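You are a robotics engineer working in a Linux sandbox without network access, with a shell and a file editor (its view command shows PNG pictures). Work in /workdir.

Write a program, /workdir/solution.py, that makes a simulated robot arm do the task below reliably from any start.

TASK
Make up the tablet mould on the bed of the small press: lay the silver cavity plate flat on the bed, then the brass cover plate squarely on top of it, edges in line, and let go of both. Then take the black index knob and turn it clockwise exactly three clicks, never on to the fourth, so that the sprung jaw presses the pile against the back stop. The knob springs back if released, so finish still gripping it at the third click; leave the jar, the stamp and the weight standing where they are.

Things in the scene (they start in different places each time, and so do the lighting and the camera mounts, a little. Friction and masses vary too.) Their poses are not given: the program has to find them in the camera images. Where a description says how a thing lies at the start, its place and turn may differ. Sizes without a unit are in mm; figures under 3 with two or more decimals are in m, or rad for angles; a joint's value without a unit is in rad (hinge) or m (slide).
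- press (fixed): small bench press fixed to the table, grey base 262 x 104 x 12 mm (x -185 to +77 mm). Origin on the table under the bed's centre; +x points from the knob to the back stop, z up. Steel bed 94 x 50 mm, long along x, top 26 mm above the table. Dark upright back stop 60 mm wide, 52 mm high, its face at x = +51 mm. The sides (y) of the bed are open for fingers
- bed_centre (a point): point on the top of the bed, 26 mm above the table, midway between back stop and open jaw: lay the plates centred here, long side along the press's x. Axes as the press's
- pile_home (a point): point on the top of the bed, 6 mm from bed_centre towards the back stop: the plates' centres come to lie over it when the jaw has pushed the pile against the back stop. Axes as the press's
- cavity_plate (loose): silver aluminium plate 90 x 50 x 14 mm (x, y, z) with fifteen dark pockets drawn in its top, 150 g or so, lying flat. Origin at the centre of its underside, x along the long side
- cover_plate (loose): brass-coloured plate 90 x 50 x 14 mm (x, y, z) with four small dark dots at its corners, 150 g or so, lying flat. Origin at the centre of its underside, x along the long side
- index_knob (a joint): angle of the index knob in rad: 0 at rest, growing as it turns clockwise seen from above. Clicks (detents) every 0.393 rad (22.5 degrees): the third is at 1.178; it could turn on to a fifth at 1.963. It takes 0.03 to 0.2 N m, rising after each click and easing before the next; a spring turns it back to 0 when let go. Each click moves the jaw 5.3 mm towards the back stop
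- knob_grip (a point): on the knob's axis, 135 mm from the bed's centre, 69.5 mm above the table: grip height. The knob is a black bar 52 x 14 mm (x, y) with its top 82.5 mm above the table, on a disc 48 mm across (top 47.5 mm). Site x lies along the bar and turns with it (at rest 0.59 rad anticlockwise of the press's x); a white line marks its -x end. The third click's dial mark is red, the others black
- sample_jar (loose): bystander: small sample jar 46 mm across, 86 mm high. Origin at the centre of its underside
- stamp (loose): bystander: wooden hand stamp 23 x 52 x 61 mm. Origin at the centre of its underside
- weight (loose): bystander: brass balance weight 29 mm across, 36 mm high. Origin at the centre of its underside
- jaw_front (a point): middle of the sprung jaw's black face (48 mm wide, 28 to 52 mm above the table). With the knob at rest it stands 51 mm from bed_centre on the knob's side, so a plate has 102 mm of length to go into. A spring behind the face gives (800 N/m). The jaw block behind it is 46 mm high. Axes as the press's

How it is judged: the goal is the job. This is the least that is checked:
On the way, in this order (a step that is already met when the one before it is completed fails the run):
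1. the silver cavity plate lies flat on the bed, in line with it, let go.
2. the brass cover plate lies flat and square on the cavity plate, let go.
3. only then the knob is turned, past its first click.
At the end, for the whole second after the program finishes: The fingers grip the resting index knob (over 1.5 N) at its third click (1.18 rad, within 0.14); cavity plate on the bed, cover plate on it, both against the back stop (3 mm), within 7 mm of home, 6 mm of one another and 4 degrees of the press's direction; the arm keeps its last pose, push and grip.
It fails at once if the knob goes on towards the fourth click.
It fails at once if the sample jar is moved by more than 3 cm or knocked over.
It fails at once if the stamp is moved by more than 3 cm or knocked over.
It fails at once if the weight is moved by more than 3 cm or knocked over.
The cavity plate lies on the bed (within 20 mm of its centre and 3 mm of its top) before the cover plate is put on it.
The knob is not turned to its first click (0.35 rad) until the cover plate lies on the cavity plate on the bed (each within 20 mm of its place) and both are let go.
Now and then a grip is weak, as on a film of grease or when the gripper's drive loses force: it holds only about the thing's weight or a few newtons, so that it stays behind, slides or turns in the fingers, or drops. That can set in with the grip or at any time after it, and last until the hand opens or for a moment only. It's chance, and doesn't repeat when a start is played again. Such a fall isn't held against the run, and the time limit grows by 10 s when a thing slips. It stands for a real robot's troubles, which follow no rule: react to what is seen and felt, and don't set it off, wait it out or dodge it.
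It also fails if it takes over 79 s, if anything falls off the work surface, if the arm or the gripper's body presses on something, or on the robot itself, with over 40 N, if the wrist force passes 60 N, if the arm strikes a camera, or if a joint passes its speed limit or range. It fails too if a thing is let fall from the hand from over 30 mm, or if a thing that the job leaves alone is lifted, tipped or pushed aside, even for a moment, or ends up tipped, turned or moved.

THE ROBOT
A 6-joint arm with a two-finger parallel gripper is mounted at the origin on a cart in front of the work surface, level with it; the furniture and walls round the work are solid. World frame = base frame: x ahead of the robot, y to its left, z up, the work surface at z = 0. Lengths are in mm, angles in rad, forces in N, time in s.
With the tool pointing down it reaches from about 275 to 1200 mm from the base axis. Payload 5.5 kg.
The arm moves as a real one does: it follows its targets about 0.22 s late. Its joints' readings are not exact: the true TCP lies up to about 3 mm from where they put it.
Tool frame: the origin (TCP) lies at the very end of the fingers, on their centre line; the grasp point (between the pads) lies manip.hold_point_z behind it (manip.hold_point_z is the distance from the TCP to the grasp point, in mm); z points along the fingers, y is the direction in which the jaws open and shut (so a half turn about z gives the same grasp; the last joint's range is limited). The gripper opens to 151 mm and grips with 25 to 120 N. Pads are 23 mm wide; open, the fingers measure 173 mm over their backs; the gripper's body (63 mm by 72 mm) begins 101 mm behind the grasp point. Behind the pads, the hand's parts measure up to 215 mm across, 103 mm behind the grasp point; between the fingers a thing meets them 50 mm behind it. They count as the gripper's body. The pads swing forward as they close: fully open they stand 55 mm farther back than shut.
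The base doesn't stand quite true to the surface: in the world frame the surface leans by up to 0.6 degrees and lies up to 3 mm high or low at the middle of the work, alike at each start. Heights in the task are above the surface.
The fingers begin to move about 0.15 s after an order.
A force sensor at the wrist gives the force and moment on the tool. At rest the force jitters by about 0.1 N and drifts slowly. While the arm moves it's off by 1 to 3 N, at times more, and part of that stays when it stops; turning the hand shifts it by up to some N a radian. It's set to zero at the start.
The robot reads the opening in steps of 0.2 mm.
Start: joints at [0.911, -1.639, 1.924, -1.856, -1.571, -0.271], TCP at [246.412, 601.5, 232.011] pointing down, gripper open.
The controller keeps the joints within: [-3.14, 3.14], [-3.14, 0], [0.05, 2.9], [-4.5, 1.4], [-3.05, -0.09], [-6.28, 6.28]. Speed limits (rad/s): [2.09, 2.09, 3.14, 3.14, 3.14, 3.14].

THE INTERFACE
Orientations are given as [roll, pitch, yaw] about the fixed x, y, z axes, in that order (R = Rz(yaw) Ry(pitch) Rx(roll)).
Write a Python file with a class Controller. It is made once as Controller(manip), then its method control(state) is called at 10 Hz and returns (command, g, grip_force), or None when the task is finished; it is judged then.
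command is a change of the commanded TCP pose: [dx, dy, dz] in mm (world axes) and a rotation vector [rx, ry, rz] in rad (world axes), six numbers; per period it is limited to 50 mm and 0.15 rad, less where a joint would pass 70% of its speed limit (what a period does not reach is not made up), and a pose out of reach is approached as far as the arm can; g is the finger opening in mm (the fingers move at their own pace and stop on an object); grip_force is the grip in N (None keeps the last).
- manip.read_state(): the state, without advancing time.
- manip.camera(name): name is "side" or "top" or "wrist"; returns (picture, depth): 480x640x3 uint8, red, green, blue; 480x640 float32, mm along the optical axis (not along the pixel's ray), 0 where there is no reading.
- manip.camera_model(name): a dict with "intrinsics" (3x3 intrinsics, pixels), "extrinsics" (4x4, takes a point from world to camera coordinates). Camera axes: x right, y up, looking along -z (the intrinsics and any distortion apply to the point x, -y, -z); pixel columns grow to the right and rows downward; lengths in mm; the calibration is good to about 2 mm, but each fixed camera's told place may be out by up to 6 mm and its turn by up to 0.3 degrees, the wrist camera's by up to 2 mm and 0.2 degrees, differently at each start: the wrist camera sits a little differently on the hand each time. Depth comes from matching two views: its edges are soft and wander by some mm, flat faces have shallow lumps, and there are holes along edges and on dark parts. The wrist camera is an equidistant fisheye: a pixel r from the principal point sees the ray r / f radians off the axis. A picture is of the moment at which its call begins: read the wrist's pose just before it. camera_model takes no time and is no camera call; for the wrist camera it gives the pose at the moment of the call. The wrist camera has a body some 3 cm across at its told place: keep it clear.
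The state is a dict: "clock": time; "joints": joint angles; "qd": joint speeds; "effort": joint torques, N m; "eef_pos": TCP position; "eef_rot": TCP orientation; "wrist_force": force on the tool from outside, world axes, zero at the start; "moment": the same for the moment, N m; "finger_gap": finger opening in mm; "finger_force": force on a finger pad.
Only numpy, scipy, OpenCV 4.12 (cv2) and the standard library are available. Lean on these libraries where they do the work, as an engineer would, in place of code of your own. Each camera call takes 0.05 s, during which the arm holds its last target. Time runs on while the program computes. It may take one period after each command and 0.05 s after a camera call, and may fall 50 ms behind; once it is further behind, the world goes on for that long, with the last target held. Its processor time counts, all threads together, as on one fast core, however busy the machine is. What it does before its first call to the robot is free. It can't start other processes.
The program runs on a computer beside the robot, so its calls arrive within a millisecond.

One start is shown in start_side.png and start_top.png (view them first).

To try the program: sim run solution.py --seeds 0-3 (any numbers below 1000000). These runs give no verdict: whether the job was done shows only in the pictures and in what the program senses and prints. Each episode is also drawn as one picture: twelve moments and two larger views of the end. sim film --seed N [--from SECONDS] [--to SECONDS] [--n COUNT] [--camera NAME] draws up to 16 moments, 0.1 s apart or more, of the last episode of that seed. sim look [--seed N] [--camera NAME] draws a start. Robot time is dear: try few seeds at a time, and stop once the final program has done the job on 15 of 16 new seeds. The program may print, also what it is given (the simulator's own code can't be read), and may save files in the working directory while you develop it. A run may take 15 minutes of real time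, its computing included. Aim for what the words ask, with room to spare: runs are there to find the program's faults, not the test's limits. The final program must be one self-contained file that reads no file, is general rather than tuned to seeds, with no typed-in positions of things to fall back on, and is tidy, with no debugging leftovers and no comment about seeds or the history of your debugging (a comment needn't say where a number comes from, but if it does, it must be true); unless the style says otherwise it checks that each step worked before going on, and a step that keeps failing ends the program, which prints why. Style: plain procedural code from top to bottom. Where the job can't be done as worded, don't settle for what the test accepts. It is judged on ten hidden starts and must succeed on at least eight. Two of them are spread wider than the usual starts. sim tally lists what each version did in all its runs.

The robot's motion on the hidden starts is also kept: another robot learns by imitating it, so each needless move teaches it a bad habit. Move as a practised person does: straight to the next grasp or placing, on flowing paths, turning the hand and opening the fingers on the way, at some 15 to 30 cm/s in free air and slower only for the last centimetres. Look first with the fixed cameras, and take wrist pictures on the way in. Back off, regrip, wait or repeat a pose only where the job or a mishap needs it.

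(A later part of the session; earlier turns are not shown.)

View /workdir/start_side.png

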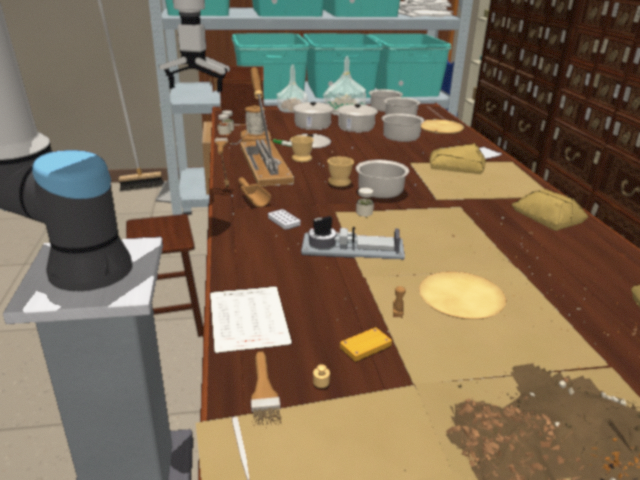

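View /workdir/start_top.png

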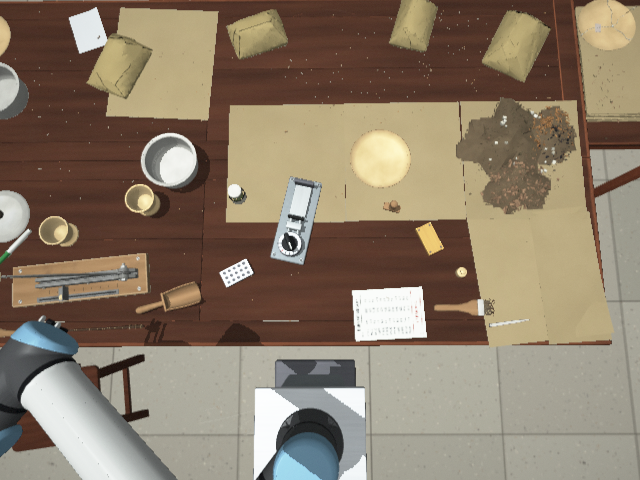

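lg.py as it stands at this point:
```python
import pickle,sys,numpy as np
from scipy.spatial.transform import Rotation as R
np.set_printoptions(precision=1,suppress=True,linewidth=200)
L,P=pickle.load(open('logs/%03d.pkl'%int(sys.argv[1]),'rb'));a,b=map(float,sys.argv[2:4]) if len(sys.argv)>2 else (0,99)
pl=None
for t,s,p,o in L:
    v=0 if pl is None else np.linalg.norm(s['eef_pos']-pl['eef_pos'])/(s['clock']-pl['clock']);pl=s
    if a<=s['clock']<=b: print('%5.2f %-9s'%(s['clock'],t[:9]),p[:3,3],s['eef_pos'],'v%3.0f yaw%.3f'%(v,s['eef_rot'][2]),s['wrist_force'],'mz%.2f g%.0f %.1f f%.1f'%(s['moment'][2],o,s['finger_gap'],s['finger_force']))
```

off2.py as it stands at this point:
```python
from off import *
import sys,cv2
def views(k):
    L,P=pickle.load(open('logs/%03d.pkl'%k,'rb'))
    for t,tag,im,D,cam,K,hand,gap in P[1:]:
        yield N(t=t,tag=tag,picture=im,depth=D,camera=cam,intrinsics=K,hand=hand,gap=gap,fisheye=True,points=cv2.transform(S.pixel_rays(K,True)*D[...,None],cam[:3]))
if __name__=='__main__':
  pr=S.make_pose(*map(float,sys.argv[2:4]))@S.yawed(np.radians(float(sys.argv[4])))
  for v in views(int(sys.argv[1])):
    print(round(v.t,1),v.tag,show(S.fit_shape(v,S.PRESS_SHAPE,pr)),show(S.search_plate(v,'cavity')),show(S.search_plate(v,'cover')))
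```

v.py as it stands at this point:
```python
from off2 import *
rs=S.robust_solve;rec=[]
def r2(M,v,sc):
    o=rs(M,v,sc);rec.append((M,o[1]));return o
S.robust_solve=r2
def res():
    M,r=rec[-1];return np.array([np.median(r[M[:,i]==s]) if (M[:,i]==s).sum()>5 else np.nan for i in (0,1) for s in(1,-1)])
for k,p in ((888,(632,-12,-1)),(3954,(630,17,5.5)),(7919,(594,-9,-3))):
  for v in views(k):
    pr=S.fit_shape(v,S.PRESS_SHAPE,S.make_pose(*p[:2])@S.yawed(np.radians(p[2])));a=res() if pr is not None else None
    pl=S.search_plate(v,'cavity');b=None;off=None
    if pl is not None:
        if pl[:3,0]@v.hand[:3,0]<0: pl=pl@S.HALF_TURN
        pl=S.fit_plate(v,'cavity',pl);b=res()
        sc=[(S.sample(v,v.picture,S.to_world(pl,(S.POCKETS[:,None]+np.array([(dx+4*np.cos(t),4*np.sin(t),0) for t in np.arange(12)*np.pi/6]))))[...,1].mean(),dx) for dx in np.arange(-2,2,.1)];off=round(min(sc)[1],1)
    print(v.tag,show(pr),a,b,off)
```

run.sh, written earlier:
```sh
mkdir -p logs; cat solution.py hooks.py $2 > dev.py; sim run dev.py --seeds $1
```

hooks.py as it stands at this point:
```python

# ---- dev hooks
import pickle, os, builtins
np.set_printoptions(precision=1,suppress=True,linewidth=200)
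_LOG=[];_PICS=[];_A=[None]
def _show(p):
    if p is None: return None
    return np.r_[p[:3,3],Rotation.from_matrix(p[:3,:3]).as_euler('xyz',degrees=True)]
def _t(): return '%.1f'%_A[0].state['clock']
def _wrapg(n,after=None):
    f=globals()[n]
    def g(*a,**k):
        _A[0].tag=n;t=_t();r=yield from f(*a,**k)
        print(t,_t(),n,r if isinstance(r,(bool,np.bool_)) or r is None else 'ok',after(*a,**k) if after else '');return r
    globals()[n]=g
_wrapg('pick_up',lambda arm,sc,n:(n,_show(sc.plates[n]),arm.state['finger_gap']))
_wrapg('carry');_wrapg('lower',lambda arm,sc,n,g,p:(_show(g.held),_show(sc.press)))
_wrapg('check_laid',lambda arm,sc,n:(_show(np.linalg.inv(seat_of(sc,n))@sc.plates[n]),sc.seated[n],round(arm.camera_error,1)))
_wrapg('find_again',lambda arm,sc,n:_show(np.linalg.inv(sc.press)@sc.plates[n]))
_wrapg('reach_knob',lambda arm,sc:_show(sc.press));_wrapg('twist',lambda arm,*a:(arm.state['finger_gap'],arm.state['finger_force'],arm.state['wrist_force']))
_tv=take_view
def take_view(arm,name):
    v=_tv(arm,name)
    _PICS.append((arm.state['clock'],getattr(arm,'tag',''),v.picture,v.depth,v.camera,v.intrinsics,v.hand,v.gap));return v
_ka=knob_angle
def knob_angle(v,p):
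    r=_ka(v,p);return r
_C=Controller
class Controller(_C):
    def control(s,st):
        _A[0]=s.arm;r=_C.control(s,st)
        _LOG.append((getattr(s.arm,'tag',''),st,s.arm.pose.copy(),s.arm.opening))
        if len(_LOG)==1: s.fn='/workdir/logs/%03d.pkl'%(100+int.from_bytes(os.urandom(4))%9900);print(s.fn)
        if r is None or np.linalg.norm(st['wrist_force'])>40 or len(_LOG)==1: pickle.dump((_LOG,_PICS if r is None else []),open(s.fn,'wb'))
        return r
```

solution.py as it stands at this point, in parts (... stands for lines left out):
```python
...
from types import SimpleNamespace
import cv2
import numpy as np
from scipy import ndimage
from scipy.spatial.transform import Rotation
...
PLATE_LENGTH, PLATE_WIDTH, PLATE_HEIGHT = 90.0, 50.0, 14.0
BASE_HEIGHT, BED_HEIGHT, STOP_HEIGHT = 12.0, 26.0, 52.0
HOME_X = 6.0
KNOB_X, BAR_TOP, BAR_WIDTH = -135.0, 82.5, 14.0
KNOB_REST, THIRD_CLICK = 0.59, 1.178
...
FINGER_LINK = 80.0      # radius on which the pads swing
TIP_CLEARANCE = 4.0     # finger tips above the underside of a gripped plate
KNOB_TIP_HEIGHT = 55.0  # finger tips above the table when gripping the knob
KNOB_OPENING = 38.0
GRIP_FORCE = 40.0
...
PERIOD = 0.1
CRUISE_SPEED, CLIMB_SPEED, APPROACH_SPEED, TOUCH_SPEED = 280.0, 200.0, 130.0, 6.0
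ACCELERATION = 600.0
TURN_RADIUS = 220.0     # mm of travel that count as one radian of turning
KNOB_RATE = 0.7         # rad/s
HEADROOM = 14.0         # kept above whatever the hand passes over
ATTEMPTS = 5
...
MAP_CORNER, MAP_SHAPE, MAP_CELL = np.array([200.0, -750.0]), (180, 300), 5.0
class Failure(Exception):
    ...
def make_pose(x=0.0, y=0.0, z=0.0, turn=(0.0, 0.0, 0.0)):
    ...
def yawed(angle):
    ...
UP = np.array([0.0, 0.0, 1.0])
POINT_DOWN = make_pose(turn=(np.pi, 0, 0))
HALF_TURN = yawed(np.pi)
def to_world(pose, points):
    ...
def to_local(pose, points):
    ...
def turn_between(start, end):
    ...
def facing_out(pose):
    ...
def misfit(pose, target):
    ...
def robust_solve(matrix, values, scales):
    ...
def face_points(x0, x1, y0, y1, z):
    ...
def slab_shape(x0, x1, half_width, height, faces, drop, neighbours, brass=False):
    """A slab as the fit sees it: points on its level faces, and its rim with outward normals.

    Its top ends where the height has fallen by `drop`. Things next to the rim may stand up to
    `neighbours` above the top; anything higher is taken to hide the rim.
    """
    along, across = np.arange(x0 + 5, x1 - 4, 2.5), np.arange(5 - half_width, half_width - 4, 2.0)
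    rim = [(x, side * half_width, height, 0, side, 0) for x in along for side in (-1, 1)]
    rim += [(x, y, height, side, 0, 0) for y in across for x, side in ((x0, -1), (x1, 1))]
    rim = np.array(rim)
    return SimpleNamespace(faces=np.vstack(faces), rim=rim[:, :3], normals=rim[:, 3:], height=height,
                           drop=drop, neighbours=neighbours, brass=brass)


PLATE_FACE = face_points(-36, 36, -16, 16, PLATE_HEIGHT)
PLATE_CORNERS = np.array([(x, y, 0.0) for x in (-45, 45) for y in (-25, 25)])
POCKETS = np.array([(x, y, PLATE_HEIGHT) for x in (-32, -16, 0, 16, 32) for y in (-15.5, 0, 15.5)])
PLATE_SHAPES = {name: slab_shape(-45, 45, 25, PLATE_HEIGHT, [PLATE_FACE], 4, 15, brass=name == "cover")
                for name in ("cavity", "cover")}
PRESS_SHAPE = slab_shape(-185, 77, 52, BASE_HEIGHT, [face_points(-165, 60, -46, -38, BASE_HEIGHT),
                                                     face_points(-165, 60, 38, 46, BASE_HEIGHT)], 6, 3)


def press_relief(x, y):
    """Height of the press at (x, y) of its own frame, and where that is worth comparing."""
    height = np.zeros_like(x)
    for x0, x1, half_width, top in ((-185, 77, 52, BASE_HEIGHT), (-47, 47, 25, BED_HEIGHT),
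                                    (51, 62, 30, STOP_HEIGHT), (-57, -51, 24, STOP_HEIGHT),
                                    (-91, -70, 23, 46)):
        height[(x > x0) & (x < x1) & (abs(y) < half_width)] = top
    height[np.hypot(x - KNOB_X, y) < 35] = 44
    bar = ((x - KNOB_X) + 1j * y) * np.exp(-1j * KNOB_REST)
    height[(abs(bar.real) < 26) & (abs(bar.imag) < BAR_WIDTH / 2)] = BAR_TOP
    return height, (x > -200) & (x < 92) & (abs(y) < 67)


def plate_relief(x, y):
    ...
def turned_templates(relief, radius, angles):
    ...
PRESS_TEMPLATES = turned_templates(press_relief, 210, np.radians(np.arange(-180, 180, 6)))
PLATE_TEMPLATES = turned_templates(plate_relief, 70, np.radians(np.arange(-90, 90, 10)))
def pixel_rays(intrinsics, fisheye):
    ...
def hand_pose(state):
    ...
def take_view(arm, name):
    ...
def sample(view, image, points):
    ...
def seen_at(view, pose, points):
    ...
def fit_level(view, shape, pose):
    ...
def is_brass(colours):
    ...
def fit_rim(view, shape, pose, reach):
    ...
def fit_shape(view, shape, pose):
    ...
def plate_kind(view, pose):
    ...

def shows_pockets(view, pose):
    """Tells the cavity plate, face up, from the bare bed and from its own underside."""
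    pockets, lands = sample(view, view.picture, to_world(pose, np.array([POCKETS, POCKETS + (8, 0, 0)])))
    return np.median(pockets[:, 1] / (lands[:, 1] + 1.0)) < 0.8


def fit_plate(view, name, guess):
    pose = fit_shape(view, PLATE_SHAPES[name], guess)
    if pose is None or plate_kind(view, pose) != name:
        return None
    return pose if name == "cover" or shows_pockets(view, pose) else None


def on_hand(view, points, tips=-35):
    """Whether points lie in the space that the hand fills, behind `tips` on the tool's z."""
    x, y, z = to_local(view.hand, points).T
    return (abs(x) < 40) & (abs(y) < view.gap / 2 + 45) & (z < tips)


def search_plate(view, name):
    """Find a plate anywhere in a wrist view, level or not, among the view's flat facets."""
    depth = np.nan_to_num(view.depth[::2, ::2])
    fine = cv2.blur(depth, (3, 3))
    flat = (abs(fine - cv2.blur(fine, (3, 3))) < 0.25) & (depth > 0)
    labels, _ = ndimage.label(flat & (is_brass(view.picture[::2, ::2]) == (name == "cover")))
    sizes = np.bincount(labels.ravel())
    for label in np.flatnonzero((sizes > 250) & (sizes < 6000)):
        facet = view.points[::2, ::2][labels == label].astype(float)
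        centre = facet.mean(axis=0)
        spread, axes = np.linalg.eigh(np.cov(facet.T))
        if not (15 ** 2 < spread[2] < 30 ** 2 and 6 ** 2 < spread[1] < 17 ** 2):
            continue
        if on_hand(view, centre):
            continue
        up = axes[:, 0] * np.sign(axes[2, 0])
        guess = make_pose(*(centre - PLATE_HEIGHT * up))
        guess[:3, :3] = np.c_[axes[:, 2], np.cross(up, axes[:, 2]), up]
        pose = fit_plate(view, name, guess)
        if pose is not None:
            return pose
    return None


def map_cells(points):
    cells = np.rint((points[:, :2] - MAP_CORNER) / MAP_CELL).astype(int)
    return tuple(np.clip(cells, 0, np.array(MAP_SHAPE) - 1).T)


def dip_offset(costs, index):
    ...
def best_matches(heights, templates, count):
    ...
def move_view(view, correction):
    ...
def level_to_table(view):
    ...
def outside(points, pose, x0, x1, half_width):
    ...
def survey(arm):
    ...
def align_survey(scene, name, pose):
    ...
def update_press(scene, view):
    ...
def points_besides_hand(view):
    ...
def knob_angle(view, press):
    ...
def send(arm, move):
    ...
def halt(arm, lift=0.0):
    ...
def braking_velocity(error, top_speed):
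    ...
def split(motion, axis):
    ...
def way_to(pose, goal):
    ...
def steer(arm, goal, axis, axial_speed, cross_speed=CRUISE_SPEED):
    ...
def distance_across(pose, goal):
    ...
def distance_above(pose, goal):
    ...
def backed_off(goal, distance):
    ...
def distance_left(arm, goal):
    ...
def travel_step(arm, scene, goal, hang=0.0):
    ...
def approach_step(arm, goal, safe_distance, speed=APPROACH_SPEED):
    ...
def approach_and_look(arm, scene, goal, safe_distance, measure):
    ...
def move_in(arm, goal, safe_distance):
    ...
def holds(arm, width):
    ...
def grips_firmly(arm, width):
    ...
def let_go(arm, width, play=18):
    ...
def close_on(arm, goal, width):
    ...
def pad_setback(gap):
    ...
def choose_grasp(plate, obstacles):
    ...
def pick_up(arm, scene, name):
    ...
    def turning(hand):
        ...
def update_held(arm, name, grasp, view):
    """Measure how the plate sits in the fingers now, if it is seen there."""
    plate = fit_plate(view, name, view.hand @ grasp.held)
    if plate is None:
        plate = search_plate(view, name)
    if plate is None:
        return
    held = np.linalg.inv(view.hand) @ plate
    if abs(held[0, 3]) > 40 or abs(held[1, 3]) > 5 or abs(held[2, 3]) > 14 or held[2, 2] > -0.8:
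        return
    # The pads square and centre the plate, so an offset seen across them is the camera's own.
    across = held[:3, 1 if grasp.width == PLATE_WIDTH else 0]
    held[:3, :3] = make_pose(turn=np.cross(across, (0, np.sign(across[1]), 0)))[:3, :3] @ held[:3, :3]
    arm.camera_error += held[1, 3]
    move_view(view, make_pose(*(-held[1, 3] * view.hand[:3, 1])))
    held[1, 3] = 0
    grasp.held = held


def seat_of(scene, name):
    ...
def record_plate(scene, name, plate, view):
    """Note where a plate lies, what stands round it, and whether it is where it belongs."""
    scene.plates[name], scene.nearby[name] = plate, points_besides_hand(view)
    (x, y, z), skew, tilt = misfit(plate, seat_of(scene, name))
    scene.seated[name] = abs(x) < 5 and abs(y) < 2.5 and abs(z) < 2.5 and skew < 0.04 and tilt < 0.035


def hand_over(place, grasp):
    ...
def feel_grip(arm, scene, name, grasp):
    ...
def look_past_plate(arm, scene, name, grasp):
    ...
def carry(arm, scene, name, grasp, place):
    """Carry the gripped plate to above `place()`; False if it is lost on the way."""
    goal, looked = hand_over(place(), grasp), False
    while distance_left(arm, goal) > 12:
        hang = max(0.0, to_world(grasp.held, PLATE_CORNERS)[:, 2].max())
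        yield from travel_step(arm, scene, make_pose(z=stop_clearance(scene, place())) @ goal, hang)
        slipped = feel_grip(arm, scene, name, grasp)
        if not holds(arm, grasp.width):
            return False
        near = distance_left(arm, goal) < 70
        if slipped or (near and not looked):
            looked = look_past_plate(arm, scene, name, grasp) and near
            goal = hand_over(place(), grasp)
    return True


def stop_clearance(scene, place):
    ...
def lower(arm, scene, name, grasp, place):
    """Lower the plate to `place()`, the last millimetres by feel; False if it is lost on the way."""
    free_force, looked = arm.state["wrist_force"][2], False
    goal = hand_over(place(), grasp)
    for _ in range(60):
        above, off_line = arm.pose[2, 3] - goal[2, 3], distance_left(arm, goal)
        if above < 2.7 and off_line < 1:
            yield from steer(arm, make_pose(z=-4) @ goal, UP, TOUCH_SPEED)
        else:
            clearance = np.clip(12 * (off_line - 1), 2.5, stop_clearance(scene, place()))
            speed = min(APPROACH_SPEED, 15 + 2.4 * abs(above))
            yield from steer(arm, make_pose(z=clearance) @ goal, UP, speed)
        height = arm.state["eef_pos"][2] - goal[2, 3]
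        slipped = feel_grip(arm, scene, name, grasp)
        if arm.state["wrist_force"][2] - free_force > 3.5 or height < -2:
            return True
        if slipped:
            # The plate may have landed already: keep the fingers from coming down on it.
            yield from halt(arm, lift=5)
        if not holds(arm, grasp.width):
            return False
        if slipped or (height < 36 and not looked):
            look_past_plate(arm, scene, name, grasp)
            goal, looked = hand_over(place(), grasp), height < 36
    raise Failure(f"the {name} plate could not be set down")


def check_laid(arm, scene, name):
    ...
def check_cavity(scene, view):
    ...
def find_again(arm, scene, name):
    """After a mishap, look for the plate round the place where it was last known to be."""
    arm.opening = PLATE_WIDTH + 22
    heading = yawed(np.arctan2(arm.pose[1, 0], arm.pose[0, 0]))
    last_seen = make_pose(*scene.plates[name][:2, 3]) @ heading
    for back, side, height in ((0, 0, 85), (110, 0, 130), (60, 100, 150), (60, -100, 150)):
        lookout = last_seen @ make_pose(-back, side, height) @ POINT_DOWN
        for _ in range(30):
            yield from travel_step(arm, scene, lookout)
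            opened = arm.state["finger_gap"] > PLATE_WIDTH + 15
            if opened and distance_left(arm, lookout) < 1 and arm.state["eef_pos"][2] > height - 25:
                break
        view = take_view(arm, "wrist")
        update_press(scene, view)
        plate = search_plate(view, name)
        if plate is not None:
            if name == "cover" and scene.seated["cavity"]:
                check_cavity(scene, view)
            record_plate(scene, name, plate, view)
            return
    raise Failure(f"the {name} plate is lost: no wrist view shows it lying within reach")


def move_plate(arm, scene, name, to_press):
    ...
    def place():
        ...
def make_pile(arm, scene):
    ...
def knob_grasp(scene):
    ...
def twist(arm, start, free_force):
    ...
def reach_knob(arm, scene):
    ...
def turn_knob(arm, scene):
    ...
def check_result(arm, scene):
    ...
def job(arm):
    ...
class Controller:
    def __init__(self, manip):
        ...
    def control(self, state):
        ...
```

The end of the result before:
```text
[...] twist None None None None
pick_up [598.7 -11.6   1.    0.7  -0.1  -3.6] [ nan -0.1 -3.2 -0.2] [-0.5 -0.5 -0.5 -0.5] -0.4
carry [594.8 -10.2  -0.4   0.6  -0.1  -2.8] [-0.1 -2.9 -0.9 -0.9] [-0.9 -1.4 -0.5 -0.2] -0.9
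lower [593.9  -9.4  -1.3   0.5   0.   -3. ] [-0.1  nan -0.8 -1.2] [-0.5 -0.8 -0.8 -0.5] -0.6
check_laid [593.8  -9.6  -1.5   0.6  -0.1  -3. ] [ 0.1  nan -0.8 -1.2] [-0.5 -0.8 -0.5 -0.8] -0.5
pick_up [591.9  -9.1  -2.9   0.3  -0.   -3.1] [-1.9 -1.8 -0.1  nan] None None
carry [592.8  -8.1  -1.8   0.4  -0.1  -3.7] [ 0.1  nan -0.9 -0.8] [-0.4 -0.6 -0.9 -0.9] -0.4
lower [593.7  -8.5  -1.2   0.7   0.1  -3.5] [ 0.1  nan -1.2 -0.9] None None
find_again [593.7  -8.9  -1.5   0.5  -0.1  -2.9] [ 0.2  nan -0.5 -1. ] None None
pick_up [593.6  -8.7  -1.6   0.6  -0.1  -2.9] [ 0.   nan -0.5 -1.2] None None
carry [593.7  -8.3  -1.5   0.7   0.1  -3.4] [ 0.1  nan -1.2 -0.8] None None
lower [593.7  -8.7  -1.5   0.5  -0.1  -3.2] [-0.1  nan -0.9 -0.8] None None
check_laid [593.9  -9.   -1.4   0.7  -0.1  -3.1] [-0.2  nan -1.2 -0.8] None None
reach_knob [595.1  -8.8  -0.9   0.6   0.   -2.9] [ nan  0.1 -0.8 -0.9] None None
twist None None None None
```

```bash
cd /workdir; python3 - <<'E'
s=open('solution.py').read()
def rep(a,b):
    global s
    assert s.count(a)==1,(s.count(a),a)
    s=s.replace(a,b)
def between(a,b,t):
    global s
    i=s.index(a);j=s.index(b,i);s=s[:i]+t+s[j:]
between("PLATE_FACE =","def press_relief",'''# Soft depth edges show each rim about a millimetre inside the true one.
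PLATE_FACE = face_points(-36, 36, -16, 16, PLATE_HEIGHT)
PLATE_SHAPES = {name: slab_shape(-44.4, 44.4, 24.4, PLATE_HEIGHT, [PLATE_FACE],
                                 drop=4, neighbours=15, brass=name == "cover")
                for name in ("cavity", "cover")}
PRESS_LEDGES = [face_points(-165, 60, y, y + 8, BASE_HEIGHT) for y in (-46, 38)]
PRESS_SHAPE = slab_shape(-183.8, 75.8, 51.1, BASE_HEIGHT, PRESS_LEDGES, drop=6, neighbours=3)

PLATE_CORNERS = np.array([(x, y, 0.0) for x in (-45, 45) for y in (-25, 25)])
POCKETS = np.array([(x, y, PLATE_HEIGHT) for x in (-32, -16, 0, 16, 32) for y in (-15.5, 0, 15.5)])


''')
rep("np.arange(x0 + 5, x1 - 4, 2.5), np.arange(5 - half_width, half_width - 4, 2.0)","np.arange(x0 + 4, x1 - 3, 2.5), np.arange(4 - half_width, half_width - 3, 2.0)")
rep('''    goal, looked = hand_over(place(), grasp), False
    while distance_left(arm, goal) > 12:''','''    goal, looked, lifted = hand_over(place(), grasp), False, arm.pose[2, 3] + 10
    while distance_left(arm, goal) > 12 or not (looked or arm.pose[2, 3] > lifted):''')
between("        height = arm.state[\"eef_pos\"][2] - goal[2, 3]","        if not holds(arm, grasp.width):",'''        height = arm.state["eef_pos"][2] - goal[2, 3]
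        push = arm.state["wrist_force"][2] - free_force
        if height < -2 or (height < 4 and push > 3.5):
            return True
        if height > 4 and push < 10:
            free_force += push / 2
        upset = feel_grip(arm, scene, name, grasp) or push >= 10
        if upset:
            # The plate has slipped or met something: keep the hand from coming down on it.
            yield from halt(arm, lift=5)
''')
rep("if slipped or (height < 36 and not looked):","if upset or (height < 36 and not looked):")
rep("abs(y) < 2.5 and","abs(y) < 2 and")
rep("while distance_left(arm, goal) > 12 or not (looked or arm.pose[2, 3] > lifted):","while distance_left(arm, goal) > 12 or arm.pose[2, 3] < lifted:")
rep("hand_over(place(), grasp), False, arm.pose[2, 3] + 10","hand_over(place(), grasp), False, min(arm.pose[2, 3] + 10, STOP_HEIGHT)")
open('solution.py','w').write(s)
h=open('hooks.py').read()
h=h.replace("        if r is None or","""        if getattr(s.arm,'tag','') in('carry','lower','twist') and st['finger_force']<30 and s.arm.opening<45: print('  weak',_t(),s.arm.tag,round(st['finger_gap'],1),round(st['finger_force'],1))
        if r is None or""")
open('hooks.py','w').write(h)
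E
bash run.sh 40-51 > o.txt; grep -v "carry True\|peaks\|drawn" o.txt | cut -c1-150; grep peaks o.txt | cut -d'{' -f2
```

```text
seed 40: ran (19.45 s, 0.4 s of it while the program computed)
 /workdir/logs/8533.pkl
 0.0 3.7 pick_up ok ('cavity', ([540.7, 248.6, -1.1, -0.2, 0.3, -73.6]), 48.192)
 6.2 7.7 lower True (([ 0.2, 0. , 1. , -180. , -0. , -180. ]), ([570.5, -35.6, -2.1, 0.6, 0.2, -13.2]))
 7.9 8.1 check_laid True (([ 0.3, 0.6, 0.1, 0.2, 0. , 179.5]), np.True_, np.float64(-2.1))
 8.1 10.5 pick_up ok ('cover', ([ 481.2, -206.5, -2.6, 0.8, -0.3, 32. ]), 48.192)
 11.9 13.3 lower True (([ 0.1, 0. , 0.8, 180. , -0. , 0. ]), ([570.6, -36. , -1.9, 0.5, 0.2, -13.1]))
 13.5 13.7 check_laid True (([ 0.1, 0. , -0.1, 0. , -0.1, -0.3]), np.True_, np.float64(-2.2))
 13.7 15.4 reach_knob None [569.3 -36.5 -2.1 0.5 0.3 -13. ]
 15.8 18.1 twist True (12.288, 40.08423328399658, ([ 3.1, 3.1, -0.4]))
 done: knob at 1.17 rad, pile off home by -0.6, 0.2 mm and 0.2 deg
seed 41: ran (19.57 s, 0.47 s of it while the program computed)
 /workdir/logs/6819.pkl
 0.0 4.1 pick_up ok ('cavity', ([645.6, 177.7, 1.3, -0.1, 0.4, -79.9]), 48.0)
 6.2 7.7 lower True (([ 0.2, 0. , 0.9, -180. , 0.1, 180. ]), ([606.4, -13.1, 0.9, 0.5, 0.1, 8.9]))
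 7.9 8.1 check_laid True (([ 0.1, -0.1, -0. , -0. , 0.1, 180. ]), np.True_, np.float64(-0.5))
 8.1 10.5 pick_up ok ('cover', ([ 471.1, -211.9, 0.2, 0.4, 0.3, -20.4]), 48.192)
 weak 10.7 carry 48.6 29.6
 weak 10.9 carry 49.0 22.3
 weak 11.0 carry 49.0 22.2
 weak 11.1 carry 49.0 22.2
 weak 11.2 carry 49.0 22.2
 weak 11.3 carry 49.0 22.2
 weak 11.4 carry 49.0 22.2
 weak 11.5 carry 49.0 22.2
 weak 11.6 carry 49.0 22.2
 weak 11.7 carry 49.0 22.2
 weak 11.9 carry 49.0 22.2
 weak 12.0 carry 49.0 22.2
 weak 12.1 lower 49.0 22.2
 weak 12.2 lower 49.0 22.2
 weak 12.3 lower 49.0 22.2
 weak 12.4 lower 49.0 22.2
 weak 12.5 lower 49.0 22.2
 weak 12.6 lower 49.0 22.2
 weak 12.7 lower 49.0 22.2
 weak 12.8 lower 49.0 22.2
 weak 12.9 lower 49.0 22.2
 weak 13.0 lower 49.0 22.2
 weak 13.1 lower 49.0 22.2
 weak 13.2 lower 49.0 22.2
 weak 13.3 lower 49.0 22.2
 12.1 13.4 lower True (([ 0.3, 0. , 0.9, -180. , 0.1, 0. ]), ([606.7, -13.8, 0.9, 0.4, 0.2, 9. ]))
 13.6 13.8 check_laid True (([-0.4, -0.2, -0.1, -0.1, -0. , -0.2]), np.True_, np.float64(-0.7))
 13.8 15.5 reach_knob None [605.8 -13.7 1.1 0.3 0. 9. ]
 15.9 18.2 twist True (12.096, 40.614173412323, ([ 3. , -4.6, -0.8]))
 done: knob at 1.15 rad, pile off home by -0.9, -1.8 mm and 0.2 deg
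seed 42: ran (23.72 s, 0.42 s of it while the program computed)
 /workdir/logs/5910.pkl
 0.0 5.6 pick_up ok ('cavity', ([ 596.7, -312.8, -3.2, 0.3, 0.3, -28.7]), 48.192)
 weak 5.8 carry 49.7 6.1
 5.6 6.0 carry False 
 the cavity plate was missed or slipped; looking for it
 6.0 6.4 find_again None [ -57.1 -236.9 3.5 0.8 0.4 145.9]
 6.4 7.9 pick_up ok ('cavity', ([ 596.7, -312.3, -3.2, -0.5, -0.3, 151.9]), 48.192)
 9.3 10.8 lower True (([ 0.1, 0. , 0.6, 180. , -0.3, -180. ]), ([630.4, -70.7, -2. , 0.5, 0.1, 5.2]))
 11.0 11.2 check_laid True (([ 1.7, -0.1, 0.2, 0.1, 0.4, 179.2]), np.True_, np.float64(-1.6))
 11.2 14.2 pick_up ok ('cover', ([472.9, 225.2, -0.7, 0.6, -0.1, 64.1]), 48.192)
 16.1 17.5 lower True (([ 0. , 0. , 0.7, 180. , 0.4, -0. ]), ([629.9, -70.2, -2. , 0.7, 0.2, 5.4]))
 17.7 17.9 check_laid True (([ 0.5, -0.1, 0.2, -0.1, -0.2, 0.1]), np.True_, np.float64(-1.2))
 17.9 19.7 reach_knob None [629.4 -70.9 -1.9 0.6 -0.1 5.3]
 20.1 22.4 twist True (12.288, 39.856263399124146, ([ 3.5, -1.9, -1.7]))
 done: knob at 1.16 rad, pile off home by -0.3, -0.8 mm and 0.1 deg
seed 43: ran (21.28 s, 0.43 s of it while the program computed)
 /workdir/logs/7516.pkl
 0.0 5.8 pick_up ok ('cavity', ([ 527.5, -380.9, -2. , 0.3, 0.2, -39.6]), 48.0)
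 7.6 9.1 lower True (([ 0.4, 0. , 0.9, -180. , 0.1, 0. ]), ([630.4, -91.8, -0.6, 0.4, -0.2, 9.7]))
 9.3 9.5 check_laid True (([ 0.3, -0.4, 0. , -0. , -0.1, -0.1]), np.True_, np.float64(-0.7))
 9.5 12.1 pick_up ok ('cover', ([544.4, 162.6, 0.5, 0.2, 0.3, -44.2]), 48.192)
 13.8 15.1 lower True (([ -0.2, 0. , 1.1, -180. , -0. , 0. ]), ([630. , -91.2, -0.8, 0.5, -0.1, 9.1]))
 15.3 15.5 check_laid True (([ 0.2, -0.4, -0.1, -0.1, 0. , -0.3]), np.True_, np.float64(-0.8))
 15.5 17.2 reach_knob None [629.9 -91.6 -0.1 0.5 -0.1 9.2]
 17.6 19.9 twist True (12.096, 41.87619209289551, ([ 0.4, -6. , 2.6]))
 done: knob at 1.18 rad, pile off home by -1.6, -4.0 mm and 0.2 deg
seed 44: stopped at 15.87 s: the force at the wrist passed 60 N (15.87 s, 0.35 s of it while the program computed)
 /workdir/logs/8518.pkl
 0.0 5.2 pick_up ok ('cavity', ([ 454.6, -194.9, 0. , 0.7, 0.4, -23.7]), 48.0)
 6.6 8.0 lower True (([ 0.5, 0. , 0.7, 180. , 0. , -0. ]), ([624.8, -17.6, 0.2, 0.5, 0.2, 13. ]))
 8.2 8.3 check_laid True (([-0.1, 0.1, 0.1, 0.1, -0.1, 0.3]), np.True_, np.float64(-2.0))
 8.3 11.2 pick_up ok ('cover', ([586.2, 252. , 1.1, -0.1, 0.1, -88.6]), 48.0)
 weak 11.4 carry 49.7 6.8
 11.2 11.6 carry False 
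 the cover plate was missed or slipped; looking for it
 11.6 12.0 find_again None [ 22.3 271.6 -1.5 -0.2 -0.5 -101.5]
 12.0 13.5 pick_up ok ('cover', ([585.7, 251.9, 1.2, -0.2, -0.1, -88.4]), 48.0)
 weak 13.7 carry 49.5 8.2
 13.5 13.8 carry False 
 the cover plate was missed or slipped; looking for it
 13.8 14.2 find_again None [-108.9 440.9 -12.1 -1.1 0.5 90.9]
seed 45: ran (19.93 s, 0.38 s of it while the program computed)
 /workdir/logs/5689.pkl
 0.0 4.0 pick_up ok ('cavity', ([587.1, 205.6, -0.7, 0.2, 0.4, -73.5]), 48.192)
 5.9 7.4 lower True (([ -0.3, 0. , 0.7, 180. , -0. , -180. ]), ([698.8, 53.4, -1.4, 0.4, 0.1, 8.5]))
 7.6 7.8 check_laid True (([ 0.5, -0. , 0.1, 0.3, 0.2, -180. ]), np.True_, np.float64(-0.7))
 7.8 10.6 pick_up ok ('cover', ([ 609.8, -319.9, -2.8, 0.5, 0.1, -0.8]), 48.0)
 12.4 13.8 lower True (([ 0.4, 0. , 0.9, 180. , 0.3, 0. ]), ([699.1, 53.2, -1.1, 0.3, -0.1, 8.3]))
 14.0 14.2 check_laid True (([ 0.2, -0.2, -0. , 0.1, -0. , 0. ]), np.True_, np.float64(-0.6))
 14.2 15.9 reach_knob None [698.5 52.1 -1.1 0.4 -0. 8.4]
 16.3 18.6 twist True (12.288, 39.91159379482269, ([2.4, 4.5, 1.7]))
 done: knob at 1.16 rad, pile off home by -0.7, 0.3 mm and 0.1 deg
seed 46: ran (20.25 s, 0.4 s of it while the program computed)
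 /workdir/logs/6979.pkl
 0.0 5.2 pick_up ok ('cavity', ([ 524. , -253.1, -1.2, 0.3, -0.2, 15.7]), 48.192)
 6.5 8.0 lower True (([ -0.2, 0. , 1.2, -180. , 0.1, -0. ]), ([647. , -41.2, -0.2, 0.5, 0. , 3.3]))
 8.2 8.4 check_laid True (([ 0.1, -0.3, 0. , 0.1, -0.1, 0.8]), np.True_, np.float64(-1.1))
 8.4 11.2 pick_up ok ('cover', ([566. , 247. , 1. , 0.7, -0.1, -0.1]), 48.0)
 12.8 14.1 lower True (([ -0.1, 0. , 1.5, -180. , -0. , 0. ]), ([646.7, -40.4, -0.5, 0.7, -0. , 2.9]))
 14.3 14.5 check_laid True (([ 0.4, -0. , -0.1, -0. , -0.1, -0.3]), np.True_, np.float64(-0.9))
 14.5 16.2 reach_knob None [646.2 -40.4 0.1 0.7 -0. 3.2]
 16.6 18.9 twist True (12.096, 41.567789912223816, ([ 0.2, -5.8, 2.3]))
 done: knob at 1.18 rad, pile off home by -1.2, -3.6 mm and 0.2 deg
seed 47: ran (20.79 s, 0.44 s of it while the program computed)
 /workdir/logs/1584.pkl
 0.0 5.5 pick_up ok ('cavity', ([ 519.4, -288.7, -3.3, 0.3, 0.3, -32.1]), 48.192)
 7.6 9.0 lower True (([ 0.7, 0. , 0.7, -180. , 0.2, 0. ]), ([529.3, 131.4, -1.5, 0.3, 0.4, -11.9]))
 9.2 9.4 check_laid True (([ 0.6, -0.1, 0.1, 0. , -0.1, 0.2]), np.True_, np.float64(-0.8))
 9.4 11.9 pick_up ok ('cover', ([542.8, 355. , -1.1, 0.4, 0.1, 40.6]), 48.192)
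 13.5 14.6 lower True (([ 0.5, 0. , 0.9, 180. , 0.2, -0. ]), ([529. , 131.8, -1.7, 0.2, -0. , -11.7]))
 14.8 15.0 check_laid True (([-0. , 0.1, 0. , -0. , -0.1, 0.4]), np.True_, np.float64(-0.8))
 15.0 16.7 reach_knob None [528. 131.3 -1.5 0.2 0.2 -11.8]
 17.1 19.4 twist True (12.288, 40.66000699996948, ([ 1.8, -3.4, -1.7]))
 done: knob at 1.18 rad, pile off home by -0.7, -1.4 mm and 0.1 deg
seed 48: ran (19.32 s, 0.37 s of it while the program computed)
 /workdir/logs/7076.pkl
 0.0 3.8 pick_up ok ('cavity', ([517.8, 197.8, -1.5, 0.2, -0.1, 25.3]), 48.192)
 5.2 6.6 lower True (([ 0.5, 0. , 0.6, -180. , 0.1, -0. ]), ([636.2, -41.6, -2.4, 0.6, -0. , 5.2]))
 6.8 7.0 check_laid True (([-0.6, -0.2, 0. , -0. , -0. , 0.4]), np.True_, np.float64(-2.1))
 7.0 9.9 pick_up ok ('cover', ([ 511.7, -393.9, -4.1, 0.5, 0.1, -38. ]), 48.192)
 11.8 13.2 lower True (([ 0.5, 0. , 0.6, -180. , 0. , 0. ]), ([636.7, -41.9, -2.3, 0.6, -0.1, 5. ]))
 13.4 13.6 check_laid True (([-0.1, -0.4, 0. , -0. , -0.2, -0.1]), np.True_, np.float64(-2.2))
 13.6 15.3 reach_knob None [635.7 -41.4 -2.1 0.6 -0.1 5. ]
 15.7 18.0 twist True (12.288, 41.71825468540192, ([-0.8, -5.7, 3. ]))
 done: knob at 1.18 rad, pile off home by -1.2, -3.5 mm and 0.1 deg
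seed 49: ran (19.82 s, 0.37 s of it while the program computed)
 /workdir/logs/9121.pkl
 0.0 5.3 pick_up ok ('cavity', ([ 522.7, -292.5, -2.2, 0.5, -0. , 27.9]), 48.192)
 6.9 8.4 lower True (([ 0.4, 0. , 0.7, 180. , 0.3, -0. ]), ([607.9, 10.9, -0.8, 0.5, 0.2, 3. ]))
 8.6 8.8 check_laid True (([ 0.7, 0.1, 0. , -0.1, -0.2, 0.3]), np.True_, np.float64(0.0))
 8.8 11.1 pick_up ok ('cover', ([537. , 242.6, 0. , 0.5, 0.1, 6.9]), 48.192)
 12.4 13.7 lower True (([ 0.4, 0. , 1.1, 180. , 0. , 0. ]), ([607.5, 11.4, -1.2, 0.5, 0.2, 3.1]))
 13.9 14.1 check_laid True (([-0.4, 0.1, 0. , -0. , 0. , 0.1]), np.True_, np.float64(0.1))
 14.1 15.8 reach_knob None [606.8 10.8 -1. 0.5 0.1 3.2]
 16.2 18.5 twist True (12.288, 40.644991993904114, ([ 2.4, -4.7, 0.1]))
 done: knob at 1.16 rad, pile off home by -0.3, -1.6 mm and 0.1 deg
seed 50: ran (20.96 s, 0.41 s of it while the program computed)
 /workdir/logs/7941.pkl
 0.0 5.1 pick_up ok ('cavity', ([ 421.6, -264.8, -1.2, 0.4, -0.6, 73.8]), 48.192)
 7.0 8.4 lower True (([ 0.1, 0. , 0.9, 180. , 0. , -0. ]), ([681.1, -76.6, -0.9, 0.5, 0.1, 12.8]))
 8.6 8.8 check_laid True (([ 0. , -0.1, -0.1, 0.1, -0.1, -0.1]), np.True_, np.float64(-0.0))
 8.8 11.6 pick_up ok ('cover', ([520.9, 225.4, 0.4, 0.5, 0.3, -30.1]), 48.0)
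 13.5 14.8 lower True (([ 0.2, 0. , 1. , 180. , -0. , 0. ]), ([680.8, -76.7, -1.1, 0.6, 0. , 13.4]))
 15.0 15.2 check_laid True (([ 0. , -0.3, -0. , -0. , -0.1, -0.3]), np.True_, np.float64(0.0))
 15.2 16.9 reach_knob None [680.3 -77.5 -0.8 0.5 -0. 12.9]
 17.3 19.6 twist True (12.288, 40.23925244808197, ([ 3.3, -2.6, 0.7]))
 done: knob at 1.18 rad, pile off home by -0.6, -1.4 mm and 0.1 deg
seed 51: ran (18.32 s, 0.37 s of it while the program computed)
 /workdir/logs/5096.pkl
 0.0 3.4 pick_up ok ('cavity', ([510.1, 269.5, -1.5, 0.6, -0.4, 66.6]), 48.192)
 5.5 7.0 lower True (([ 0.3, 0. , 0.7, 180. , -0.1, 0. ]), ([618.2, -78.1, -2.5, 0.6, 0.1, -8.5]))
 7.2 7.4 check_laid True (([ 0.1, 0.4, 0. , 0.3, -0. , -0.3]), np.True_, np.float64(-1.3))
 7.4 9.6 pick_up ok ('cover', ([ 523.3, -219.6, -3.3, 0.8, -0.5, 20.8]), 48.192)
 10.8 12.2 lower True (([ 0.3, 0. , 0.7, 180. , -0.1, 0. ]), ([618.4, -78.5, -2.4, 0.7, -0. , -8.3]))
 12.4 12.6 check_laid True (([-0.3, -0.1, -0.1, 0.3, -0. , -0. ]), np.True_, np.float64(-1.5))
 12.6 14.3 reach_knob None [617.2 -78.7 -2.2 0.6 0.1 -8.5]
 14.7 17.0 twist True (12.288, 40.54069519042969, ([ 1.5, -4.1, -0.4]))
 done: knob at 1.17 rad, pile off home by -0.9, -0.7 mm and 0.1 deg
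12 run
'wrist_N': 14.24, 'joint_speed': 0.39}
'wrist_N': 17.36, 'joint_speed': 0.32}
'wrist_N': 14.8, 'joint_speed': 0.32}
'wrist_N': 14.41, 'joint_speed': 0.36}
'wrist_N': 60.85, 'joint_speed': 0.33}
'wrist_N': 12.42, 'joint_speed': 0.31}
'wrist_N': 17.06, 'joint_speed': 0.33}
'wrist_N': 16.87, 'joint_speed': 0.31}
'wrist_N': 12.87, 'joint_speed': 0.31}
'wrist_N': 14.7, 'joint_speed': 0.33}
'wrist_N': 13.47, 'joint_speed': 0.4}
'wrist_N': 13.0, 'joint_speed': 0.34}
```

```bash
cd /workdir; python3 lg.py 8518 13.4 16.5 | cut -c1-130
```

```bash
cd /workdir; sim film --seed 44 --from 13.6 --to 15.87 --n 6 --camera wrist
```

```text
picture: /workdir/pics/part_0_44.png
```

View /workdir/pics/part_0_44.png

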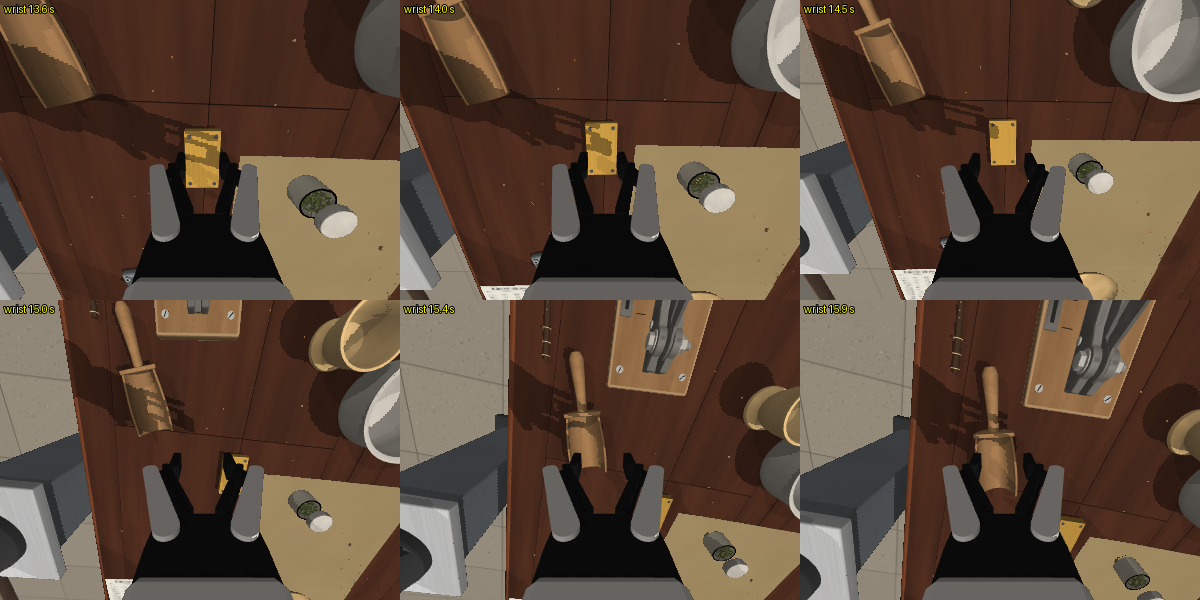

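```bash
cd /workdir; python3 - <<'E'
s=open('solution.py').read()
def rep(a,b):
    global s
    assert s.count(a)==1,(s.count(a),a)
    s=s.replace(a,b)
def between(a,b,t):
    global s
    i=s.index(a);j=s.index(b,i);s=s[:i]+t+s[j:]
between("def fit_plate","def on_hand",'''def stands_out(view, pose):
    """Whether there is a flat top of a plate's size at this pose, with no more of it round about."""
    top = seen_at(view, pose, PLATE_FACE[None])[0, :, 2] - PLATE_HEIGHT
    around = seen_at(view, pose, PLATE_SURROUND[None])[0, :, 2] - PLATE_HEIGHT
    return np.mean(abs(top) < 1.2) > 0.8 and np.mean(abs(around) < 1.2) < 0.25


def fit_plate(view, name, guess):
    pose = fit_shape(view, PLATE_SHAPES[name], guess)
    if pose is None or plate_kind(view, pose) != name or not stands_out(view, pose):
        return None
    return pose if name == "cover" or shows_pockets(view, pose) else None


''')
rep("PLATE_CORNERS =","PLATE_SURROUND = PLATE_SHAPES[\"cover\"].rim + 4 * PLATE_SHAPES[\"cover\"].normals\nPLATE_CORNERS =")
between("def search_plate","def map_cells",'''def search_plate(view, name, near):
    """Find a plate, level or not, among a wrist view's flat facets, starting from the point `near`."""
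    depth = np.nan_to_num(view.depth[::2, ::2])
    fine = cv2.blur(depth, (3, 3))
    flat = (abs(fine - cv2.blur(fine, (3, 3))) < 0.25) & (depth > 0)
    labels, _ = ndimage.label(flat & (is_brass(view.picture[::2, ::2]) == (name == "cover")))
    sizes = np.bincount(labels.ravel())
    guesses = []
    for label in np.flatnonzero((sizes > 250) & (sizes < 6000)):
        facet = view.points[::2, ::2][labels == label].astype(float)
        centre = facet.mean(axis=0)
        spread, axes = np.linalg.eigh(np.cov(facet.T))
        if 15 ** 2 < spread[2] < 30 ** 2 and 6 ** 2 < spread[1] < 17 ** 2 and not on_hand(view, centre):
            up = axes[:, 0] * np.sign(axes[2, 0])
            guesses.append(make_pose(*(centre - PLATE_HEIGHT * up)))
            guesses[-1][:3, :3] = np.c_[axes[:, 2], np.cross(up, axes[:, 2]), up]
    for guess in sorted(guesses, key=lambda pose: np.linalg.norm(pose[:3, 3] - near)):
        pose = fit_plate(view, name, guess)
        if pose is not None:
            return pose
    return None


''')
rep('''        plate = search_plate(view, name)
    if plate is None:
        return
''','''        plate = search_plate(view, name, view.hand[:3, 3])
    if plate is None:
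        return
''')
rep("plate = search_plate(view, name)","plate = search_plate(view, name, last_seen[:3, 3])")
open('solution.py','w').write(s)
E
cat > v.py <<'E'
from off2 import *
import glob
rec=[];ctx=[None]
def fp(view,name,guess):
    pose=S.fit_shape(view,S.PLATE_SHAPES[name],guess)
    if pose is None or S.plate_kind(view,pose)!=name or (name=='cavity' and not S.shows_pockets(view,pose)): return
    top=S.seen_at(view,pose,S.PLATE_FACE[None])[0,:,2]-14;ar=S.seen_at(view,pose,S.PLATE_SURROUND[None])[0,:,2]-14
    c=np.median(S.sample(view,view.picture,S.to_world(pose,S.PLATE_FACE[None]))[0],0)
    rec.append((np.mean(abs(top)<1.2),np.mean(abs(ar)<1.2),np.mean(top>8),c[1]/c[0],c[2]/c[1],name,ctx[0],show(pose)))
S.fit_plate=fp
for f in glob.glob('logs/*.pkl'):
  for v in views(int(f[5:-4])):
    ctx[0]=(f,v.tag)
    for n in('cavity','cover'): S.search_plate(v,n,np.zeros(3))
print(len(rec))
for r in sorted(rec,key=lambda r:r[0])[:45]: print(np.array(r[:5])*100,*r[5:])
print()
for r in sorted(rec,key=lambda r:-r[1])[:8]: print(np.array(r[:5])*100,*r[5:])
c=np.array([r[3:5] for r in rec if r[5]=='cover' and r[0]>.8])*100;print(c.min(0),c.max(0))
c=np.array([r[3:5] for r in rec if r[5]=='cavity' and r[0]>.8])*100;print(c.min(0),c.max(0))
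E
python3 v.py
```

```text
607
[ 14.6   1.9   2.9  97.4 105.4] cavity ('logs/8931.pkl', 'pick_up') [504.6  33.4  42.1   5.4  59.7 -64. ]
[40.4 25.9 22.2 78.8 73.9] cover ('logs/9121.pkl', 'carry') [426.1 381.3  -8.4   3.6   0.1 100.3]
[42.1  9.3  3.5 77.7 72.7] cover ('logs/384.pkl', 'put_down') [397.2 372.5   0.1  21.5  -0.  105.6]
[44.4  1.9  4.1 77.4 72.4] cover ('logs/7919.pkl', 'carry') [401.2 346.5  -0.1  26.9  11.9  83.3]
[45.   5.6 12.3 78.4 74.6] cover ('logs/3954.pkl', 'lower') [406.4 377.1  -8.   19.4  10.3  79.5]
[45.  10.2  0.  90.  74.4] cover ('logs/384.pkl', 'put_down') [ 768.3 -267.6  -12.4    9.8    2.2   98.7]
[45.   0.   0.  88.8 72.5] cover ('logs/8931.pkl', 'put_down') [ 769.6 -218.5  -13.9  -10.9   -5.4 -114. ]
[47.4  8.3  5.3 77.6 72.6] cover ('logs/888.pkl', 'find_again') [401.1 375.4  -3.   26.4  -6.6 118.1]
[48.5 12.   3.5 78.9 74. ] cover ('logs/3954.pkl', 'carry') [394.4 369.6  -1.6  34.9  -9.9 118.2]
[48.5 10.2  0.  78.  73.1] cover ('logs/7068.pkl', 'pick_up') [392.  367.1  -0.9  34.2   0.5 105. ]
[48.5  8.3  1.8 75.8 71.6] cover ('logs/7076.pkl', 'pick_up') [399.1 372.3  -4.7  25.1  -5.7 115.9]
[49.1  0.   0.  89.8 72.5] cover ('logs/8931.pkl', 'put_down') [ 769.9 -222.1  -13.5    9.9    4.3   70.1]
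[49.7  9.3  5.8 79.3 73.2] cover ('logs/007.pkl', 'put_down') [398.2 376.   -0.1  27.9  -9.  120.8]
[50.3  2.8 31.6 78.6 73.5] cover ('logs/5689.pkl', 'lower') [407.8 375.1  -7.9  21.4   1.4 103.2]
[50.3 10.2  0.  78.1 73.9] cover ('logs/004.pkl', 'pick_up') [393.2 367.8  -1.6  36.3  -0.3 105.5]
[50.9 13.9  5.8 78.7 73.7] cover ('logs/003.pkl', 'put_down') [397.4 371.7  -1.1  32.4   8.7  92. ]
[50.9  0.  12.9 84.8 73.6] cover ('logs/8533.pkl', 'pick_up') [426.6 373.9  -8.3  -8.3  -0.1 106.3]
[50.9 11.1  3.5 79.9 74.8] cover ('logs/5297.pkl', 'lower') [393.9 371.1   1.6  37.2 -10.  117.3]
[50.9 13.   5.3 76.7 72. ] cover ('logs/8931.pkl', 'put_down') [398.1 371.8   1.8  30.3  -8.6 119.3]
[51.5 50.9  0.  89.3 73.7] cover ('logs/7608.pkl', 'carry') [ 832.  -210.8  -16.3   -0.7    0.5 -116.9]
[51.5 22.2  9.4 79.  73.5] cover ('logs/3954.pkl', 'twist') [416.  376.5  -8.2   5.    2.4  85.8]
[51.5 10.2  7.6 76.8 72.9] cover ('logs/6979.pkl', 'carry') [402.7 372.2  -2.7  24.4  -7.8 121.6]
[51.5 13.9  4.7 76.2 72.7] cover ('logs/005.pkl', 'twist') [398.9 374.9  -1.8  26.2  -7.4 120. ]
[52.  13.   8.8 79.4 73.4] cover ('logs/007.pkl', 'twist') [417.8 380.8  -4.8  -1.1  -0.9  89.2]
[52.6 13.9 28.7 77.9 72.3] cover ('logs/5407.pkl', 'find_again') [411.9 378.5  -8.4  13.7   0.2 105. ]
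[52.6 12.   5.8 78.2 74. ] cover ('logs/2572.pkl', 'put_down') [401.2 374.1  -3.9  24.7  -7.2 120.7]
[52.6 13.   7.6 77.8 74.2] cover ('logs/2572.pkl', 'find_again') [399.7 376.   -2.6  27.2  -9.7 122.3]
[53.2  5.6  0.  90.  74.4] cover ('logs/384.pkl', 'put_down') [ 772.9 -262.6  -13.     9.1    3.    99.9]
[53.2  9.3  4.7 76.8 71.8] cover ('logs/7919.pkl', 'carry') [400.5 371.   -3.6  25.2  -6.8 118.7]
[53.2 11.1  7.  76.7 72.5] cover ('logs/7919.pkl', 'pick_up') [400.  372.2  -2.9  27.   -7.9 120.6]
[53.8  8.3 22.8 78.1 73.4] cover ('logs/008.pkl', 'twist') [404.  373.9  -6.4   8.   -0.7 108.6]
[53.8  3.7 32.2 78.5 74.1] cover ('logs/5689.pkl', 'check_laid') [406.  374.7  -7.6  23.5   1.5 102.8]
[53.8 12.   5.3 79.1 73.6] cover ('logs/007.pkl', 'put_down') [401.1 373.3  -2.3  21.1  -6.7 121.5]
[53.8  7.4  0.  77.7 73.4] cover ('logs/5407.pkl', 'pick_up') [397.5 367.8  -3.7  27.9  -0.2 105.3]
[53.8 13.   6.4 78.3 73.5] cover ('logs/2572.pkl', 'put_down') [401.6 374.   -4.   26.3  -7.5 119.4]
[53.8 10.2  4.7 76.5 72.1] cover ('logs/7919.pkl', 'lower') [401.2 371.6  -3.1  25.7  -5.7 118.5]
[54.4 18.5  5.8 76.5 71.8] cover ('logs/7068.pkl', 'twist') [423.4 379.3  -5.3  -8.8  -2.2  89.9]
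[54.4 13.   4.1 76.7 72. ] cover ('logs/006.pkl', 'put_down') [405.1 372.4  -4.3  20.3  -5.3 120.3]
[54.4 12.  21.6 77.5 72.6] cover ('logs/8931.pkl', 'check_laid') [416.3 374.7  -4.5  12.3   0.2 104.6]
[55.  43.5 28.1 81.1 73.9] cover ('logs/008.pkl', 'check_laid') [415.7 379.7  -8.3   6.4   0.6 104.3]
[55.  11.1  7.  79.2 73.7] cover ('logs/007.pkl', 'put_down') [399.  375.2  -0.8  26.3  -9.1 121.9]
[55.6 39.8 22.8 79.9 74.3] cover ('logs/5297.pkl', 'lower') [423.3 379.5  -8.    5.3   0.5 102. ]
[55.6 13.9  6.4 80.2 74.1] cover ('logs/5297.pkl', 'twist') [415.3 378.4  -6.6  -0.2  -0.5 124.7]
[55.6  0.   0.  89.8 73. ] cover ('logs/8931.pkl', 'check_laid') [ 770.8 -220.5  -13.5    8.3    3.9   67.8]
[55.6 13.9  4.7 76.4 72.7] cover ('logs/7919.pkl', 'find_again') [402.2 372.1  -3.8  23.4  -6.3 119.1]

[100.  100.    0.   88.7  74.5] cover ('logs/7076.pkl', 'check_laid') [ 657.2   86.2  -14.8   -0.5    0.7 -156.7]
[100.   88.9   0.   91.4  74.1] cover ('logs/5689.pkl', 'carry') [ 809.6 -241.1  -15.9    0.3   -0.5   78.3]
[100.   88.    0.   86.8  74.9] cover ('logs/8931.pkl', 'put_down') [ 741.   -39.   -12.3   -0.2   -0.  -148.7]
[100.   84.3   0.   91.1  74.3] cover ('logs/384.pkl', 'pick_up') [ 807.5 -206.7  -14.5    0.1   -0.2  102.1]
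[100.   80.6   0.   94.   74.4] cover ('logs/006.pkl', 'check_laid') [ 812.2 -225.5  -16.1    0.4    0.5  -94.3]
[100.   78.7   0.   86.8  74.9] cover ('logs/8931.pkl', 'put_down') [758.8 -31.2 -12.4  -0.2   0.3 -91.7]
[78.9 63.9  5.3 88.8 74.3] cover ('logs/7608.pkl', 'lower') [ 843.  -151.4  -16.6   -0.2   -0.4  110.8]
[80.1 63.   2.3 94.8 74. ] cover ('logs/006.pkl', 'put_down') [ 840.6 -152.8  -15.4   -0.1   -0.3   92.9]
[76.6 55.2] [99.2 74.9]
[96.6 96. ] [105.  107.4]
```

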